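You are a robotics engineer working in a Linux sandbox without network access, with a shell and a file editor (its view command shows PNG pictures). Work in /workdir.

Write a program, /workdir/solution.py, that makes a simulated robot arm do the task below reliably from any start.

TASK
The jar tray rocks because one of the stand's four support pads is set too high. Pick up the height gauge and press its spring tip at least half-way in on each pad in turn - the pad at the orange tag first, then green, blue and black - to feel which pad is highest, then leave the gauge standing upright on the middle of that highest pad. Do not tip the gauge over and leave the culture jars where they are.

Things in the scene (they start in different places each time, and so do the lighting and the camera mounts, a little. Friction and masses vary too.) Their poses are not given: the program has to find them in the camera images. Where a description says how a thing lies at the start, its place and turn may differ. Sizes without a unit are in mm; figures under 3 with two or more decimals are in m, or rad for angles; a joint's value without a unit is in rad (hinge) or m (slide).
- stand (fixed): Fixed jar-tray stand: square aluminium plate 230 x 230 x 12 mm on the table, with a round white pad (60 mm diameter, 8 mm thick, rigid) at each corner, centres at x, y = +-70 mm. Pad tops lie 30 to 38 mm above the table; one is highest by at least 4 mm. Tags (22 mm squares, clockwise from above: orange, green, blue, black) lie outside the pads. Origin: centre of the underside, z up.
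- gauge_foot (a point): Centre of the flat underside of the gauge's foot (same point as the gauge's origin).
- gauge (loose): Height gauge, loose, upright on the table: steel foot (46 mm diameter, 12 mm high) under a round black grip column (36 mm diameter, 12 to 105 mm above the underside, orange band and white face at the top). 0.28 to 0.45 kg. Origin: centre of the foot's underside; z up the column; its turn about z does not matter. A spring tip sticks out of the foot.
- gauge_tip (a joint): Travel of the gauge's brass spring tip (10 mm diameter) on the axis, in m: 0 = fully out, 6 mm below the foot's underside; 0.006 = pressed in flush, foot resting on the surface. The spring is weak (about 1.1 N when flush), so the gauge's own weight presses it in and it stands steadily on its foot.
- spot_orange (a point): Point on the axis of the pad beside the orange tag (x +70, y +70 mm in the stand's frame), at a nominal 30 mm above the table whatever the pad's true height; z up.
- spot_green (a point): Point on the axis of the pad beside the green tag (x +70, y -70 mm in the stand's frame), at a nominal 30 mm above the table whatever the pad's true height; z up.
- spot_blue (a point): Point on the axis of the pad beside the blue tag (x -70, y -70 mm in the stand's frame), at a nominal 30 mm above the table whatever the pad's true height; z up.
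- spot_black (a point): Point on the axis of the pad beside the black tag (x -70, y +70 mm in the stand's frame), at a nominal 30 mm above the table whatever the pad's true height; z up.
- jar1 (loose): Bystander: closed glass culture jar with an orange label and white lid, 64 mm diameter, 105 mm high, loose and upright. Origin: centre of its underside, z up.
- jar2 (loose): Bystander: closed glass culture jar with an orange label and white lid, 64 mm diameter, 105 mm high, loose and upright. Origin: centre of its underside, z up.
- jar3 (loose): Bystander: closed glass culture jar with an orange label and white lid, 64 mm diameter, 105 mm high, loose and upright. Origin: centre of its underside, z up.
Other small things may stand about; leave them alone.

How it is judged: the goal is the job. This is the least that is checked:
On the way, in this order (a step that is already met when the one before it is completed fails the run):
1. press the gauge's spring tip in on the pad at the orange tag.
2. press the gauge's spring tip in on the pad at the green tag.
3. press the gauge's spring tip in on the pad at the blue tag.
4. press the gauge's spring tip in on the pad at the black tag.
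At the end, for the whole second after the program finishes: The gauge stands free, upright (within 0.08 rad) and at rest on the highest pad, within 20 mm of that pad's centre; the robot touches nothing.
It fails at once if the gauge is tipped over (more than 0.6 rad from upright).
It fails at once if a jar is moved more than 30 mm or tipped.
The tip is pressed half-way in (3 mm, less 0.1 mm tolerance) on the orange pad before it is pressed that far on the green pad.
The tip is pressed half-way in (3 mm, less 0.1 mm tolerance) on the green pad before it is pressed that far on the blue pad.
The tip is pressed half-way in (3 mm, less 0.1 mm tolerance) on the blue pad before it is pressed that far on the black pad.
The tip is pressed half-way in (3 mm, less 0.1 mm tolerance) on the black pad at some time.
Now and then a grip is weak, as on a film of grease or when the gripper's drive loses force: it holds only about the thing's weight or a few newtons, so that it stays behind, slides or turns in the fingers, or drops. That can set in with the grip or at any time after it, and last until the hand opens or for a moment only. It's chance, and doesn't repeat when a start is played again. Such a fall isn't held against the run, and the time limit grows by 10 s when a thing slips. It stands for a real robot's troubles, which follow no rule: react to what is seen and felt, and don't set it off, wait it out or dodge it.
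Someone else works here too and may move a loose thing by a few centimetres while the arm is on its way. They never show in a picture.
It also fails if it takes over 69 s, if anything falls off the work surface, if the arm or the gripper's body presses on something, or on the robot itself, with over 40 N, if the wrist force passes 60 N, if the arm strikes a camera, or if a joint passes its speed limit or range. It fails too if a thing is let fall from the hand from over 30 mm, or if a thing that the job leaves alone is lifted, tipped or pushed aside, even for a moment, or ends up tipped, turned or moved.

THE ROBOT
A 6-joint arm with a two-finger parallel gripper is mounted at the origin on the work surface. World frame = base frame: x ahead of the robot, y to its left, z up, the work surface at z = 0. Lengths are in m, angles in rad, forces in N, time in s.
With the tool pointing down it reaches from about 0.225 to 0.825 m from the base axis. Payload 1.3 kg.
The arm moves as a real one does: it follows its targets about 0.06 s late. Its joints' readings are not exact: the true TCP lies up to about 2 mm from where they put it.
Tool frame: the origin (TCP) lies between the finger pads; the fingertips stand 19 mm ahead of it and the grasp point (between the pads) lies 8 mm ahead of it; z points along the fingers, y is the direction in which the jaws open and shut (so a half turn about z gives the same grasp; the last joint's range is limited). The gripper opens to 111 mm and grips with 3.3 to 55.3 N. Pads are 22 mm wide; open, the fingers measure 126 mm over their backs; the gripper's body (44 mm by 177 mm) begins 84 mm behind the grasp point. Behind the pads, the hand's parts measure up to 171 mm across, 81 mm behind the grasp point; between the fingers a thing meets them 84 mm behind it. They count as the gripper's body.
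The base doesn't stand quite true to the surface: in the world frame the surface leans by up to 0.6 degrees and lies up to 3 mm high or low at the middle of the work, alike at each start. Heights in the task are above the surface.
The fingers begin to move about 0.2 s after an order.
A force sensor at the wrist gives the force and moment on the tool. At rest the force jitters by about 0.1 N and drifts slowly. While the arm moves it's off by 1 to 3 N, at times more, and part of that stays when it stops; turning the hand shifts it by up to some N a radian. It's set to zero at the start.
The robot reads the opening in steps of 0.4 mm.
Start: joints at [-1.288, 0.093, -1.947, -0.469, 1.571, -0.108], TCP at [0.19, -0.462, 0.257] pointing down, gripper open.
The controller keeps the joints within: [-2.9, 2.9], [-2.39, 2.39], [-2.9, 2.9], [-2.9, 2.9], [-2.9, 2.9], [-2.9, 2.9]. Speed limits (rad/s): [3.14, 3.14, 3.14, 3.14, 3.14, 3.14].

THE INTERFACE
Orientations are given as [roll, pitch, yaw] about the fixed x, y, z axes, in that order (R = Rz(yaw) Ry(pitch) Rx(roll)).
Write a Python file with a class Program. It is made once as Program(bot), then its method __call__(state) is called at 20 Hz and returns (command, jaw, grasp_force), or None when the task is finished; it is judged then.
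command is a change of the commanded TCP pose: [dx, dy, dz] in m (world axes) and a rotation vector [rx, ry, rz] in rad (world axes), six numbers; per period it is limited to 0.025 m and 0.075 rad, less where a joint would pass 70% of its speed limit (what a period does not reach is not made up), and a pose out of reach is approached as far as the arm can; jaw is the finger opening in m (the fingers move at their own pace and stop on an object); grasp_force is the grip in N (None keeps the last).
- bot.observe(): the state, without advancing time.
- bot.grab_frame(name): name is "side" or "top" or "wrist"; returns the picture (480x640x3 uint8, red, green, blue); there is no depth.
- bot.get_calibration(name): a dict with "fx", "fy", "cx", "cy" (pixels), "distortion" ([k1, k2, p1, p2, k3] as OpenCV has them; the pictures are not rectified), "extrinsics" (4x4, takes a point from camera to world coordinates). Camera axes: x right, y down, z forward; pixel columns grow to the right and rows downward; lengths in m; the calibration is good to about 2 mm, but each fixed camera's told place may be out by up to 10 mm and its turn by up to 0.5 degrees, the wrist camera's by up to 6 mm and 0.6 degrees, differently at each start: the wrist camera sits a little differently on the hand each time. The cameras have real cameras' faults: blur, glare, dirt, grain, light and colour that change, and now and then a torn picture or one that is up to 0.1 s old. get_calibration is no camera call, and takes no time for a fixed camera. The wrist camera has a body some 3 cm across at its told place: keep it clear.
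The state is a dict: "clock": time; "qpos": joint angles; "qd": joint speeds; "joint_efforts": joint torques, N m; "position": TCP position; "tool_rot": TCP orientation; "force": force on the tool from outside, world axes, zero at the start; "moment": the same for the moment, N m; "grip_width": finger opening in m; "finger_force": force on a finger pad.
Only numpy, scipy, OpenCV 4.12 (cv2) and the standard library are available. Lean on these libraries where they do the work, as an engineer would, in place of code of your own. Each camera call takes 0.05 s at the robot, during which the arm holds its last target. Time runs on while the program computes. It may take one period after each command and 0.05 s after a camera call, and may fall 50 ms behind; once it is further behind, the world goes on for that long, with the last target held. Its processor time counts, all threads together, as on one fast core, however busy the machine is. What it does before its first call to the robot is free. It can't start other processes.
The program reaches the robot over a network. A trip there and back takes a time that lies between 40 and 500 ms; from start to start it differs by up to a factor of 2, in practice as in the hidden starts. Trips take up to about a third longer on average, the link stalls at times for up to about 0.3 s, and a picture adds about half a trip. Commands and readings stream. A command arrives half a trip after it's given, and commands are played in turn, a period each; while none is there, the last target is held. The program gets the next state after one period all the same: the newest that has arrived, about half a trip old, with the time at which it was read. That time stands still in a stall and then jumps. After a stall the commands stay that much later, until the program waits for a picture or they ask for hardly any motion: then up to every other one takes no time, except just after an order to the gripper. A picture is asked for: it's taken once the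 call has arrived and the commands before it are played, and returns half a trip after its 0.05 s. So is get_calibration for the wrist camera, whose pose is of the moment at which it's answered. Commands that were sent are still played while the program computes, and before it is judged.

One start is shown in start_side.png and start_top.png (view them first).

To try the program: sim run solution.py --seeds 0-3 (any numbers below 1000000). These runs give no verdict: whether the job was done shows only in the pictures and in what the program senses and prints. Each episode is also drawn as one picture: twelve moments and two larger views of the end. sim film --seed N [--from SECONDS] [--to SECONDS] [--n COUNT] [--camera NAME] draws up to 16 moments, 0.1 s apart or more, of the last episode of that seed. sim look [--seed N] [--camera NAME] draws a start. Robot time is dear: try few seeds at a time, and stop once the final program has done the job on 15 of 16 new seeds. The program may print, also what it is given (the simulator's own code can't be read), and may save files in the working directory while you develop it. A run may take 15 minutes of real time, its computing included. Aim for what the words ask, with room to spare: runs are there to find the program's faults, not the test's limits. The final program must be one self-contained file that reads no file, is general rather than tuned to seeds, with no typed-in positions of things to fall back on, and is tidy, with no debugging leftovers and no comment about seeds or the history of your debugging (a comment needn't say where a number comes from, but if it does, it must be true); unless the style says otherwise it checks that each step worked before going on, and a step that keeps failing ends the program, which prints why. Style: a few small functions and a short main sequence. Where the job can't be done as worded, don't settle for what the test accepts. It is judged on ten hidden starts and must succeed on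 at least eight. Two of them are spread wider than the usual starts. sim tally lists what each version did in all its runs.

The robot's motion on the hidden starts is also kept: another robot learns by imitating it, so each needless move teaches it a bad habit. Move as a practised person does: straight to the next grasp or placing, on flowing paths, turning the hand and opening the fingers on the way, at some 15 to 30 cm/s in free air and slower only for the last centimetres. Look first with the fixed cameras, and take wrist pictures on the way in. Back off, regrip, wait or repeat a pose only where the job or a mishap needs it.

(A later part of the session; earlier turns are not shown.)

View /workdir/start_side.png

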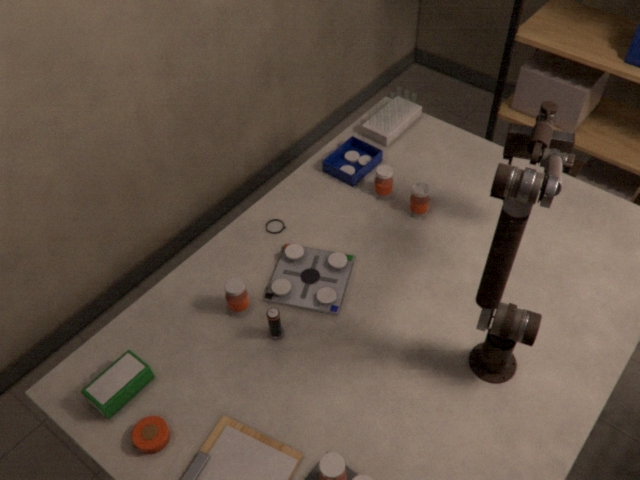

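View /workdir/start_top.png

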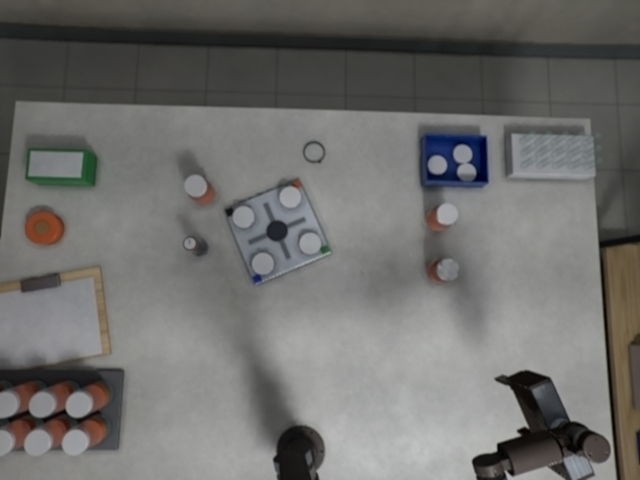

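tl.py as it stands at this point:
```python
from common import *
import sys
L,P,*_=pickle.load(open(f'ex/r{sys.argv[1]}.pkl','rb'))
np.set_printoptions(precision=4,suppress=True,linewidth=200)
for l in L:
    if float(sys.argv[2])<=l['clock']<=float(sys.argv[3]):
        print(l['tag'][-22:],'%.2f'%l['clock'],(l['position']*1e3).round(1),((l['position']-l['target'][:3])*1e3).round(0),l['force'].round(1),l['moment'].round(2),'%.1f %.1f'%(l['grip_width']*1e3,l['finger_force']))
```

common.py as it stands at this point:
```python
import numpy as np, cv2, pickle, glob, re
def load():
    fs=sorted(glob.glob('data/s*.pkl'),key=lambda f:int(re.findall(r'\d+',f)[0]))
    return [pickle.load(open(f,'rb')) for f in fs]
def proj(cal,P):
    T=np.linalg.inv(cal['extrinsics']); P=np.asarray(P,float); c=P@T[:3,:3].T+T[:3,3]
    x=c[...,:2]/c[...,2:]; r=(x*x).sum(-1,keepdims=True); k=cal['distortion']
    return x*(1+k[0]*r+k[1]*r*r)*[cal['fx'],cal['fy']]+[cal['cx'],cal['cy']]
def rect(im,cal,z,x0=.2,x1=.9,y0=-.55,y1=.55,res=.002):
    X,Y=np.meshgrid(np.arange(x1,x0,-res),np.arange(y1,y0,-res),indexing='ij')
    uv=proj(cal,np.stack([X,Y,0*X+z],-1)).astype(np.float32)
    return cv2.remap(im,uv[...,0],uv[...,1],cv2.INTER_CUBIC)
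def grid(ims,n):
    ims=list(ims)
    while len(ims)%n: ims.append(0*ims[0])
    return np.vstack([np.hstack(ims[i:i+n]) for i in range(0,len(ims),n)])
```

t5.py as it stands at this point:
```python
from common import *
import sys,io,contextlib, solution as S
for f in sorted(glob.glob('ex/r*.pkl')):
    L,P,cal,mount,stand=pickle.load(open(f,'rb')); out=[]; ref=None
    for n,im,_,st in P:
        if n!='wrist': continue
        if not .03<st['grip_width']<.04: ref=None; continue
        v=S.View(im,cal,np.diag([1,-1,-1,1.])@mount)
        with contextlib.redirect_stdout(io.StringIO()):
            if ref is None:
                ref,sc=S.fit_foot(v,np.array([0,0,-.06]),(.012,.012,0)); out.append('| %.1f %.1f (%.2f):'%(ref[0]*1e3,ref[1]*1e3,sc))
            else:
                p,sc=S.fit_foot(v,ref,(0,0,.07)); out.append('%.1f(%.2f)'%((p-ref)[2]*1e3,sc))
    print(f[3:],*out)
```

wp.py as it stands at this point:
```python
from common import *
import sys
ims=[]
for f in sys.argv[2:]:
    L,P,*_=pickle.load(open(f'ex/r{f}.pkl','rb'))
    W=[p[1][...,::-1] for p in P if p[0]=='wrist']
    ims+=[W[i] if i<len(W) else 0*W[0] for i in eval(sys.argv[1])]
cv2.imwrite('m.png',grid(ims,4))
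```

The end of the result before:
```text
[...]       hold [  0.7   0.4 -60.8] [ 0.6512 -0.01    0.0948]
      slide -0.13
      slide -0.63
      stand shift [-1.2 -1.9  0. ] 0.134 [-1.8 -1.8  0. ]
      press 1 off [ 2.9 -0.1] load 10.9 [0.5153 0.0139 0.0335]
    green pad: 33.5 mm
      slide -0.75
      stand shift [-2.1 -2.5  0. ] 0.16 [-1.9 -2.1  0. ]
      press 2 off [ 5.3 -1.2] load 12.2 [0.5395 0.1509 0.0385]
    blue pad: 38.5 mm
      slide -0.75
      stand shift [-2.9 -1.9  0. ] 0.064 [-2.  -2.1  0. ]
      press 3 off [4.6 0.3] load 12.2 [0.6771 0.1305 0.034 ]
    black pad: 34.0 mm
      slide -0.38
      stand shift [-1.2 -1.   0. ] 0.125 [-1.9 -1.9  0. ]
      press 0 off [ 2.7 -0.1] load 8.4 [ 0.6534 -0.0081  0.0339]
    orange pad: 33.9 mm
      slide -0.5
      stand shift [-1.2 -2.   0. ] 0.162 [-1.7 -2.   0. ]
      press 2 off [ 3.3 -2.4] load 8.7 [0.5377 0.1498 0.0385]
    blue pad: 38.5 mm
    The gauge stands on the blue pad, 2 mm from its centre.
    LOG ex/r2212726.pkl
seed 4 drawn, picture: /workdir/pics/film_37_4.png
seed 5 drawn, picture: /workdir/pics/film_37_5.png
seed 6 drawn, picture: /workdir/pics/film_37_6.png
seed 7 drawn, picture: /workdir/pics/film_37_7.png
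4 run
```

```bash
cd /workdir; sim film --seed 6 --from 12.2 --to 15.5 --n 16 --camera wrist; python3 tl.py 2212509 11.8 14.5; python3 - <<'E'
from common import *
ims=[]
for f in (2212633,2212664):
    L,P,*_=pickle.load(open(f'ex/r{f}.pkl','rb'))
    W=[p for p in P if p[0]=='wrist' and p[3]['grip_width']<.04][3:13]
    ims+=[cv2.putText(((p[1][170:480,140:440,::-1]/255)**.6*255).astype(np.uint8).copy(),'%.1f'%p[3]['clock'],(5,20),0,.7,(0,0,255),2) for p in W]
cv2.imwrite('m.png',grid(ims,6))
E
```

View /workdir/m.png

```text
picture: /workdir/pics/part_1_6.png
mpare_pads/press/carry 11.81 [ 606.7 -139.8   93.4] [ 3. -1.  2.] [-4.5  0.4  6.2] [0.33 0.75 0.02] 35.1 45.0
mpare_pads/press/carry 11.86 [ 606.7 -139.8   93.4] [ 3. -1.  0.] [-4.5  0.4  6.1] [0.34 0.76 0.03] 35.1 45.0
mpare_pads/press/carry 11.91 [ 606.7 -139.8   93.4] [ 3. -1. -2.] [-4.5  0.4  6.1] [0.33 0.75 0.01] 35.1 45.0
mpare_pads/press/carry 11.95 [ 606.7 -139.8   93.4] [ 3. -0. -6.] [-3.8  0.   5.8] [ 0.27  0.61 -0.  ] 35.1 45.0
mpare_pads/press/carry 12.01 [ 606.6 -139.9   93.5] [ 4.  0. -9.] [ 0.1 -0.8  4.1] [ 0.01 -0.23 -0.02] 35.1 45.0
mpare_pads/press/carry 12.06 [ 605.1 -139.6   93.5] [  4.   2. -13.] [-0.1 -1.1  2.6] [-0.11 -0.37 -0.05] 35.1 45.0
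mpare_pads/press/carry 12.11 [ 602.3 -139.    93.6] [  3.   5. -16.] [-1.  -1.1 -1.8] [-0.06 -0.2  -0.05] 35.1 45.0
mpare_pads/press/carry 12.16 [ 599.7 -138.2   94.6] [  4.   9. -18.] [-2.   0.3 -4.8] [ 0.05  0.08 -0.03] 35.1 45.0
mpare_pads/press/carry 12.21 [ 599.2 -138.1   98.5] [  8.  14. -16.] [-1.6  0.6 -4.8] [ 0.08  0.04 -0.05] 35.1 45.0
mpare_pads/press/carry 12.22 [ 599.2 -138.3  100.5] [ 14.  19. -15.] [-1.6  0.4 -4.7] [ 0.05  0.03 -0.05] 35.1 45.0
mpare_pads/press/carry 12.22 [ 599.2 -138.3  100.5] [ 20.  26. -16.] [-1.6  0.4 -4.7] [ 0.05  0.03 -0.05] 35.1 45.0
mpare_pads/press/carry 12.22 [ 599.2 -138.3  100.5] [ 27.  32. -16.] [-1.6  0.4 -4.7] [ 0.05  0.03 -0.05] 35.1 45.0
mpare_pads/press/carry 12.41 [ 593.4 -149.5  115.3] [28. 28. -1.] [-1.5  0.8 -1.6] [ 0.23 -0.01 -0.05] 35.5 45.0
mpare_pads/press/carry 12.46 [ 591.4 -153.8  115.4] [33. 31. -1.] [ 0.5 -0.6 -1.1] [-0.02 -0.11 -0.03] 35.5 45.0
mpare_pads/press/carry 12.51 [ 587.1 -156.4  116.4] [36. 35. -0.] [ 0.3  0.8 -1.9] [ 0.21 -0.13 -0.05] 35.5 45.0
mpare_pads/press/carry 12.56 [ 581.5 -158.7  116.8] [37. 40.  0.] [-0.6  1.9 -1.4] [ 0.26 -0.08 -0.03] 35.5 45.0
mpare_pads/press/carry 12.61 [ 574.7 -164.2  116.8] [37. 42.  0.] [ 0.8  1.1 -2.3] [ 0.62 -0.04  0.01] 35.5 45.0
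set_down 12.66 [ 566.  -175.   116.2] [29. 31. -0.] [-2.  -0.7 -0.4] [ 0.01  0.04 -0.03] 35.5 45.0
set_down 13.05 [ 537.2 -207.2  118.1] [-0. -2.  1.] [-1.3 -0.9 -1.3] [-0.07  0.07 -0.03] 35.5 45.0
set_down 13.09 [ 537.6 -206.7  118.2] [-0. -2.  2.] [-0.9 -0.1 -0.5] [ 0.02  0.05 -0.05] 35.5 45.0
set_down 13.15 [ 536.7 -208.4  118. ] [-2. -4.  1.] [-1.2  0.1 -0.9] [-0.01  0.06 -0.04] 35.5 45.0
set_down 13.19 [ 536.6 -208.9  118. ] [-3. -6.  1.] [-1.3  0.  -1.1] [ 0.04  0.03 -0.04] 35.5 45.0
set_down 13.25 [ 536.5 -209.7  118.2] [-5. -8.  2.] [-1.3 -0.5 -0.9] [ 0.01  0.04 -0.03] 35.5 45.0
set_down 13.30 [ 536.1 -210.1  118. ] [ -8. -11.   1.] [-1.7 -1.5 -1.1] [ 0.01  0.05 -0.05] 35.5 45.0
set_down 13.34 [ 536.9 -208.2  118.1] [ -9. -11.   1.] [-1.  -1.5 -1.6] [ 0.02  0.03 -0.04] 35.5 45.0
set_down 13.40 [ 538.8 -205.1  118.7] [-10. -11.   2.] [-2.6 -1.1 -0.6] [-0.16  0.16 -0.11] 35.5 45.0
set_down 13.44 [ 541.2 -203.3  119.7] [ -9. -11.   3.] [-2.9 -1.3  0.1] [-0.12  0.16 -0.04] 35.5 45.0
set_down 13.50 [ 544.9 -199.9  120.2] [-7. -9.  4.] [-2.5 -0.6  0.2] [-0.16  0.12 -0.07] 35.5 45.0
set_down 13.55 [ 547.9 -196.5  119.9] [-6. -7.  3.] [-1.9 -0.2  0.2] [-0.16  0.11 -0.05] 35.5 45.0
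set_down 13.60 [ 550.4 -193.5  119.4] [-4. -5.  3.] [-1.8  0.2  0.1] [-0.12  0.1  -0.08] 35.5 45.0
set_down 13.65 [ 552.4 -191.1  118.9] [-2. -3.  2.] [-1.4 -0.7 -0.1] [-0.11  0.08 -0.06] 35.5 45.0
set_down 13.69 [ 553.7 -189.7  118.5] [-1. -2.  2.] [-1.5 -0.9  0.2] [-0.11  0.06 -0.07] 35.5 45.0
set_down 13.75 [ 554.8 -188.6  118.2] [-0. -1.  2.] [-1.1 -0.7  1. ] [-0.13  0.07 -0.06] 35.5 45.0
set_down/let_go/wait 13.80 [ 555.5 -188.4  118.3] [ 1. -0.  2.] [-1.4 -1.   1.3] [-0.14  0.05 -0.04] 35.5 45.0
set_down/let_go/wait 13.84 [ 555.7 -188.4  118.2] [ 1. -0.  2.] [-1.7 -1.   1.5] [-0.15  0.09 -0.06] 36.7 0.7
set_down/let_go/wait 13.90 [ 555.7 -188.3  118. ] [ 1. -0.  1.] [-1.8 -1.1  1.4] [-0.14  0.08 -0.06] 36.7 0.7
set_down/let_go/wait 13.94 [ 555.7 -188.3  117.9] [ 1. -0.  1.] [-1.9 -1.1  1.3] [-0.17  0.08 -0.06] 36.7 0.8
set_down/let_go/wait 14.00 [ 555.8 -188.3  117.9] [ 1. -0.  1.] [-1.9 -1.   1.3] [-0.15  0.06 -0.05] 36.7 0.8
set_down/let_go/wait 14.05 [ 555.8 -188.3  117.8] [ 1. -0.  1.] [-1.7 -1.1  1.5] [-0.16  0.07 -0.06] 36.7 0.8
set_down/let_go/wait 14.09 [ 555.8 -188.3  117.7] [ 1. -0.  1.] [-1.8 -1.1  1.5] [-0.14  0.08 -0.07] 36.7 0.9
set_down/let_go/wait 14.15 [ 555.3 -187.5  116.8] [0. 0. 0.] [-1.8 -0.2  0.4] [-0.04  0.1  -0.05] 40.9 0.2
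set_down/let_go 14.20 [ 555.1 -187.3  116.2] [ 0.  1. -1.] [-1.6 -0.3 -0.7] [-0.01  0.08 -0.05] 47.5 0.1
set_down/let_go 14.25 [ 555.2 -187.6  116.3] [ 0.  0. -1.] [-1.6 -1.  -0.5] [-0.08  0.09 -0.06] 55.2 0.2
set_down/let_go 14.30 [ 555.2 -187.5  116.2] [ 0.  0. -2.] [-1.7 -0.6 -0.6] [-0.06  0.1  -0.06] 62.9 0.2
set_down/let_go 14.34 [ 555.  -187.6  116.1] [ 0.  0. -4.] [-1.6 -0.7 -0.9] [-0.08  0.08 -0.06] 67.2 0.3
set_down/let_go 14.40 [ 555.  -187.3  116.1] [ 0.  1. -8.] [-1.6 -0.7 -0.8] [-0.05 -0.01 -0.04] 69.1 0.2
set_down/let_go 14.45 [ 554.9 -187.1  116. ] [ -0.   1. -12.] [-1.4 -0.  -0.4] [-0.11 -0.04 -0.04] 69.9 0.4
set_down/let_go 14.49 [ 554.6 -187.3  116.1] [ -0.   1. -19.] [-0.4 -0.7 -0.3] [-0.14 -0.09 -0.05] 69.9 0.4
```

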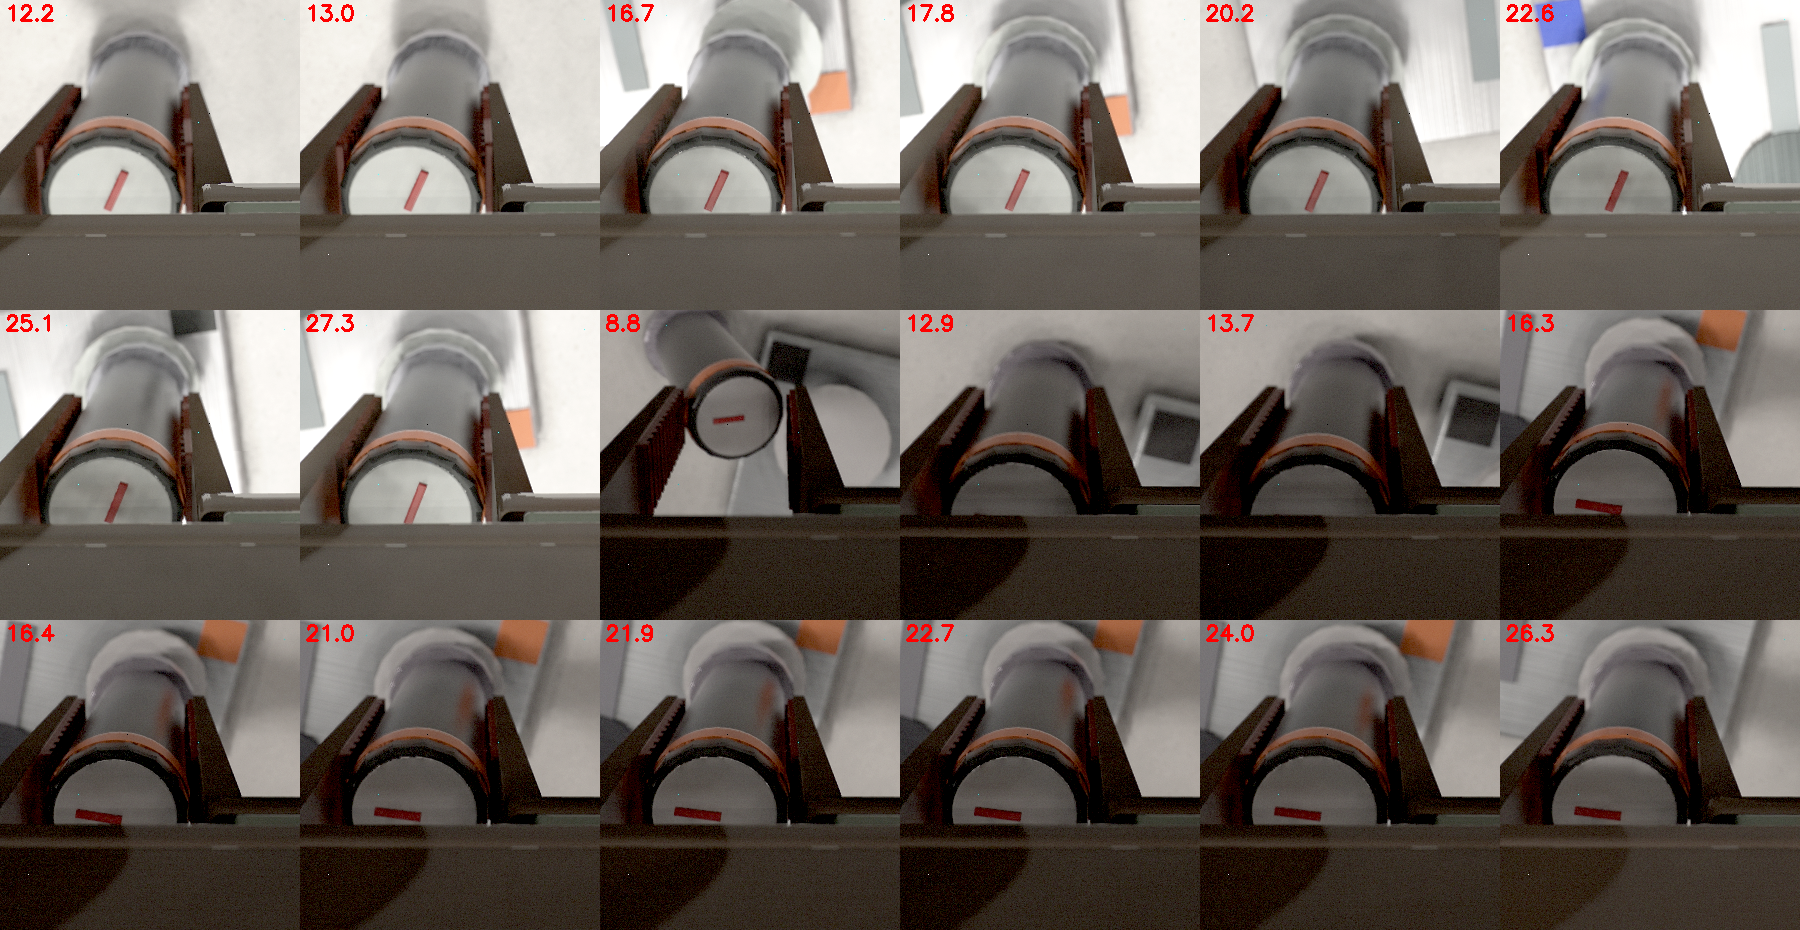

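View /workdir/pics/part_1_6.png

```bash
cd /workdir; python3 t5.py | tail -12; python3 tl.py 2212633 26 27.6;  python3 tl.py 2212726 16.2 17.8
```

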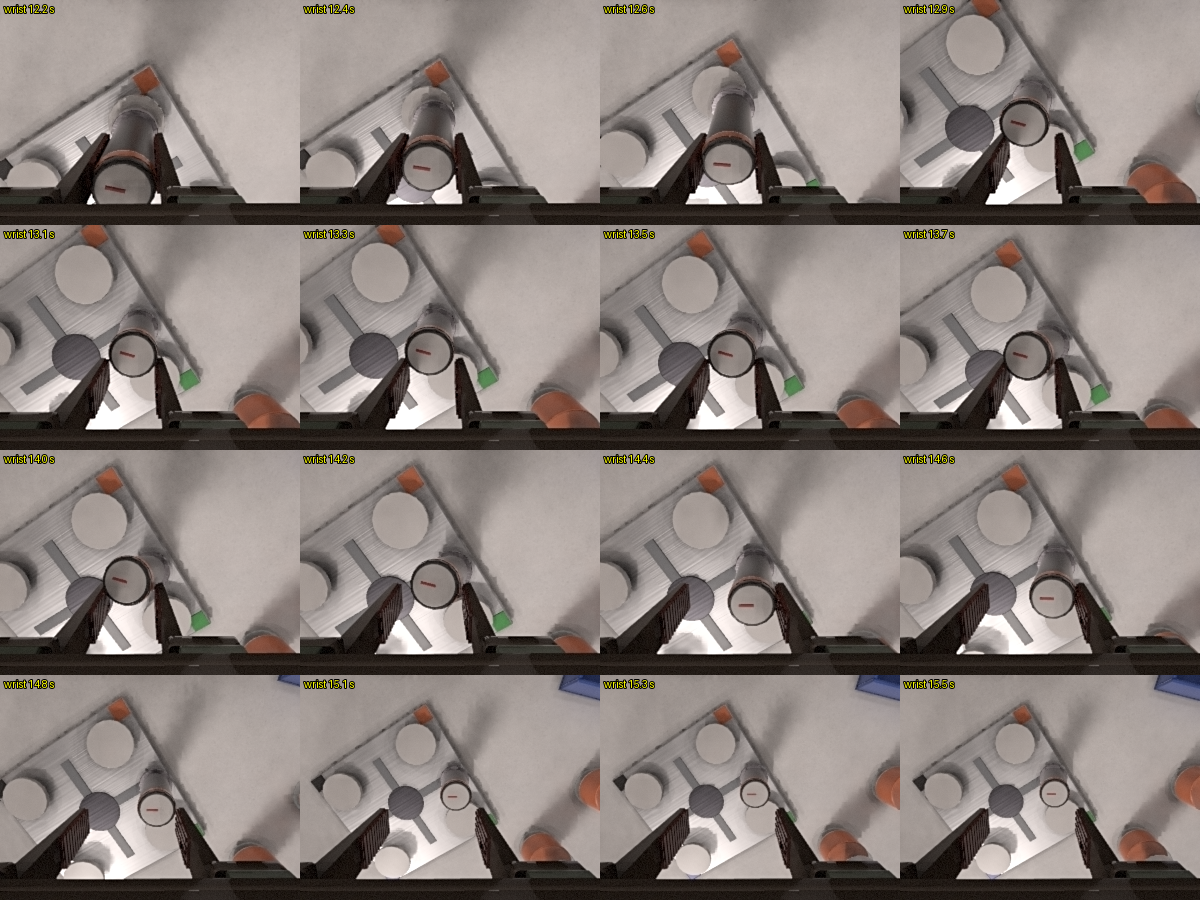

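```text
r2211113.pkl | -0.4 0.2 (0.42): -0.4(0.44) 0.8(0.45) -1.1(0.47) -2.0(0.43) -1.1(0.51) -1.0(0.47)
r2211145.pkl | -0.5 -0.1 (0.55): -0.1(0.54) -0.4(0.49) -1.8(0.52) -1.8(0.49) -1.6(0.47) -3.0(0.42) -1.8(0.50)
r2211160.pkl | -2.3 -0.4 (0.48): 0.0(0.46) -1.0(0.51) -1.0(0.51) -0.4(0.50) -0.6(0.50) -0.5(0.50) -0.4(0.52)
r2211163.pkl | 1.8 -0.6 (0.48): 0.4(0.46) 2.3(0.44) 2.0(0.46) -0.4(0.47) 1.5(0.44) -0.3(0.46) -0.1(0.46)
r2211411.pkl | 0.8 0.5 (0.54): -0.3(0.54) -0.5(0.54) -0.9(0.57) -1.1(0.59) -1.1(0.58) -1.1(0.58) -1.1(0.57)
r2211441.pkl | 8.1 -1.4 (0.43): -0.3(0.41) 0.0(0.44) -0.8(0.44) -0.9(0.43) -0.9(0.42) -0.8(0.41) -0.4(0.44)
r2211450.pkl | -0.4 0.2 (0.49): 0.0(0.48) 0.0(0.45) -0.3(0.47) -0.5(0.50) -0.3(0.48) 0.0(0.47) -0.3(0.48)
r2211474.pkl | 1.1 -0.1 (0.57): -0.4(0.58) 0.1(0.48) 0.3(0.48) 0.3(0.49) 0.1(0.45) 0.1(0.44) 0.1(0.47)
r2212509.pkl | -0.5 -0.1 (0.55): -0.1(0.54) -0.4(0.52) -0.4(0.55) -63.2(0.38) -9.3(0.20)
r2212633.pkl | 1.8 -0.6 (0.48): -16.5(0.70) -16.6(0.71) | -0.5 0.2 (0.45): -3.9(0.44) -4.0(0.46) -1.0(0.47) -4.0(0.48) -0.8(0.46) -0.9(0.46) -0.3(0.44)
r2212664.pkl | -0.4 0.2 (0.44): -1.9(0.44) -60.2(0.68) -62.9(0.47) | -4.0 0.1 (0.43): 1.1(0.38) -7.1(0.42) -6.9(0.44) | 0.2 -0.1 (0.44): 0.0(0.42) -0.1(0.42) -0.8(0.43) -0.8(0.45) -0.6(0.44) 0.3(0.44)
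r2212726.pkl | 0.4 0.4 (0.53): -0.3(0.53) -0.5(0.53) -1.4(0.58) -5.8(0.26) -11.9(0.66) | 1.0 0.0 (0.49): -16.8(0.76) -17.0(0.75) | 1.0 0.0 (0.50): -0.5(0.50) -0.8(0.53) -1.5(0.54) -1.6(0.55) -0.6(0.53) -0.6(0.52)
mpare_pads/press/carry 26.02 [ 581.9 -115.1  114.3] [28. 20. -3.] [ 2.8 -0.3 -3.8] [ 0.03 -0.07  0.01] 35.1 45.0
mpare_pads/press/carry 26.07 [ 572.9 -121.3  114.4] [28. 19. -2.] [ 1.4 -0.1 -5.4] [ 0.01 -0.07  0.02] 35.1 45.0
mpare_pads/press/carry 26.12 [ 564.  -127.2  114.5] [27. 18. -2.] [ 0.7 -0.  -3.3] [ 0.03 -0.06 -0.01] 35.1 45.0
mpare_pads/press/carry 26.18 [ 555.  -132.8  114.6] [26. 16. -2.] [ 1.8  0.1 -4.3] [ 0.02 -0.06  0.02] 35.1 45.0
mpare_pads/press/carry 26.23 [ 546.2 -138.4  114.7] [24. 14. -1.] [ 0.1  0.1 -4.9] [ 0.02 -0.06  0.01] 35.1 45.0
mpare_pads/press/carry 26.27 [ 537.6 -143.9  114.8] [21. 12. -0.] [ 1.4  0.1 -6. ] [ 0.04 -0.04  0.02] 35.1 45.0
mpare_pads/press/carry 26.32 [ 529.6 -148.6  114.7] [17. 10.  1.] [-1.6 -0.9 -5.7] [-0.01  0.02  0.02] 35.1 45.0
mpare_pads/press/carry 26.38 [ 522.6 -152.3  114.3] [13.  8.  2.] [-0.7  0.7 -5.5] [ 0.04 -0.01  0.  ] 35.1 45.0
mpare_pads/press/carry 26.43 [ 516.5 -155.8  113.6] [9. 5. 3.] [ 0.2 -0.1 -4.6] [0.01 0.04 0.01] 35.1 45.0
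mpare_pads/press/carry 26.48 [ 511.9 -158.7  112.5] [6. 3. 4.] [-0.5 -0.4 -4.8] [-0.02  0.05  0.01] 35.1 45.0
mpare_pads/press/carry 26.52 [ 508.9 -160.4  111.4] [3. 2. 5.] [ 0.4 -1.  -5.2] [-0.01  0.04  0.02] 35.1 45.0
mpare_pads/press/carry 26.57 [ 507.1 -161.3  110.1] [1. 1. 5.] [ 1.8 -0.7 -5.1] [ 0.   -0.05  0.01] 35.1 45.0
mpare_pads/press/carry 26.62 [ 506.  -161.8  109.4] [0. 0. 6.] [ 0.8  0.  -4.8] [0.04 0.04 0.01] 35.1 45.0
mpare_pads/press/carry 26.68 [ 506.2 -162.2  109.6] [ 0. -0.  7.] [ 1.6  0.1 -5.1] [ 0.01 -0.02  0.02] 35.1 45.0
mpare_pads/press/carry 26.73 [ 507.  -162.5  110. ] [ 1. -1.  9.] [ 1.3 -0.1 -3.7] [ 0.02 -0.05  0.02] 35.1 45.0
mpare_pads/press/carry 26.77 [ 507.6 -162.5  109.2] [ 2. -1.  9.] [ 2.1 -0.3 -4.5] [ 0.   -0.09  0.02] 35.1 45.0
mpare_pads/press/carry 26.82 [ 507.3 -162.   107.1] [ 1. -0.  8.] [ 1.8  0.  -5.1] [ 0.04 -0.05  0.01] 35.1 45.0
mpare_pads/press/carry 26.88 [ 506.9 -161.5  105. ] [1. 0. 7.] [ 0.7  0.9 -4.6] [ 0.06 -0.02  0.01] 35.1 45.0
mpare_pads/press/carry 26.93 [ 507.  -161.4  103.5] [1. 1. 6.] [ 1.1  0.3 -4.1] [0.05 0.   0.01] 35.1 45.0
mpare_pads/press/carry 26.98 [ 507.2 -161.5  102.3] [1. 0. 6.] [ 1.2  0.5 -3.8] [ 0.03 -0.02  0.01] 35.1 45.0
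mpare_pads/press/carry 27.02 [ 507.3 -161.6  101. ] [1. 0. 6.] [ 1.1  0.1 -3.7] [ 0.05 -0.01 -0.  ] 35.1 45.0
mpare_pads/press/carry 27.07 [ 507.3 -161.6   99.7] [1. 0. 5.] [ 1.2  0.4 -3.5] [ 0.04 -0.04  0.02] 35.1 45.0
mpare_pads/press/carry 27.12 [ 508.2 -161.3   99.5] [2. 1. 6.] [ 0.6  0.8 -1.5] [0.09 0.05 0.02] 35.1 45.0
let_go/wait 27.18 [ 509.  -161.6   99.4] [3. 0. 6.] [-1.   1.6  3.6] [0.21 0.42 0.02] 35.1 45.0
let_go/wait 27.36 [ 510.4 -161.6   98.4] [5. 0. 5.] [-0.   0.6  6.3] [0.21 0.29 0.02] 35.1 45.0
let_go/wait 27.41 [ 510.4 -161.6   98.4] [5. 0. 5.] [-0.   0.7  6.3] [0.23 0.28 0.02] 35.1 45.0
let_go/wait 27.46 [ 510.4 -161.7   98.4] [5. 0. 5.] [-0.1  0.8  6.3] [0.21 0.28 0.04] 35.1 45.0
let_go/wait 27.51 [ 510.4 -161.6   98.4] [5. 0. 5.] [-0.   0.8  6.2] [0.21 0.27 0.01] 35.1 45.0
let_go/wait 27.56 [ 510.4 -161.7   98.4] [5. 0. 5.] [-0.1  0.8  6.4] [0.25 0.26 0.02] 35.1 45.0
pick_up/wait 16.20 [651.1  -9.8  94.7] [ 1. -0.  1.] [-0.9  0.6 -0.9] [0.05 0.02 0.02] 68.3 0.0
pick_up/wait 16.25 [651.2  -9.8  94.7] [ 1. -0.  1.] [-1.   0.6 -0.9] [0.02 0.02 0.02] 62.5 0.0
pick_up/wait 16.30 [651.2  -9.8  94.8] [ 1. -0.  1.] [-1.   0.6 -0.7] [0.04 0.01 0.  ] 55.2 0.0
pick_up/wait 16.35 [651.2  -9.8  94.8] [ 1. -0.  1.] [-1.   0.5 -1.1] [0.06 0.03 0.02] 47.5 0.0
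pick_up/wait 16.40 [651.2  -9.8  94.7] [ 1. -0.  1.] [-1.   0.5 -0.7] [0.03 0.01 0.01] 39.8 0.0
pick_up 16.45 [651.2  -9.7  94.8] [ 1. -0.  1.] [-1.   0.5 -0.6] [0.02 0.04 0.01] 35.1 45.0
pick_up 16.64 [651.2  -9.7  94.8] [ 1. -0.  1.] [-1.   0.7 -0.7] [0.04 0.04 0.01] 35.5 15.2
pick_up 16.69 [651.2  -9.7  94.8] [ 1. -0.  0.] [-1.   0.6 -0.6] [0.04 0.07 0.  ] 35.9 9.7
pick_up 16.73 [651.2  -9.7  94.8] [ 1. -0. -1.] [-1.1  0.6 -0.7] [0.04 0.06 0.01] 35.9 9.3
pick_up 16.79 [651.2  -9.7  94.8] [ 1. -0. -2.] [-1.1  0.6 -0.6] [0.06 0.05 0.01] 35.9 9.2
pick_up 16.84 [651.2  -9.7  94.8] [ 1. -0. -5.] [-1.2  0.6 -0.7] [0.06 0.06 0.  ] 35.9 9.2
pick_up 16.89 [651.1  -9.7  94.8] [ 1. -0. -7.] [-0.1  0.3 -0.7] [ 0.04 -0.12  0.03] 35.9 9.2
pick_up 16.94 [650.5  -9.9  94.5] [  0.  -1. -10.] [-0.6  0.5  0.6] [ 0.01 -0.1   0.02] 35.9 9.2
pick_up 16.99 [649.  -10.4  93.8] [ -2.  -1. -13.] [-0.2 -0.4 -0.9] [-0.04 -0.16  0.02] 35.9 9.2
pick_up 17.04 [647.5 -10.4  94.2] [ -3.  -1. -15.] [-0.7  0.4 -2. ] [ 0.03 -0.05  0.01] 35.9 9.2
pick_up 17.09 [646.8 -10.4  96.2] [ -4.  -1. -14.] [-0.1  0.5 -1.9] [-0.09 -0.03  0.  ] 35.9 9.2
pick_up 17.14 [646.9 -10.3  99.4] [ -4.  -1. -12.] [-1.1  0.1 -1.3] [-0.03  0.03  0.02] 35.9 9.2
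pick_up 17.19 [647.8 -10.1 103.1] [-3. -1. -9.] [-0.7 -0.1 -0.5] [0.01 0.02 0.01] 35.9 9.2
pick_up 17.24 [648.7  -9.8 106.3] [-2. -0. -6.] [-0.3  0.4 -0.9] [ 0.03  0.02 -0.  ] 35.9 9.2
pick_up 17.29 [649.3  -9.7 108.6] [-1. -0. -3.] [-0.5  0.  -0.5] [0.05 0.04 0.02] 35.9 9.2
set_down/carry 17.34 [649.7  -9.6 109.9] [-1. -0. -2.] [-0.8  0.3 -1.2] [0.03 0.03 0.01] 35.9 9.2
set_down/carry 17.62 [650.5  -9.3 111.8] [ 0. -0. -0.] [-0.9  0.4 -1.5] [0.05 0.05 0.01] 35.9 9.2
set_down/carry 17.68 [650.6  -9.3 112. ] [0. 0. 0.] [-1.   0.4 -1.5] [ 0.04  0.08 -0.  ] 35.9 9.2
set_down/carry 17.73 [650.7  -9.3 112.1] [0. 0. 1.] [-1.1  0.5 -1.7] [0.05 0.06 0.02] 35.9 9.2
set_down/carry 17.77 [650.8  -9.3 112.1] [0. 0. 1.] [-1.1  0.6 -1.6] [0.06 0.08 0.02] 35.9 9.2
```

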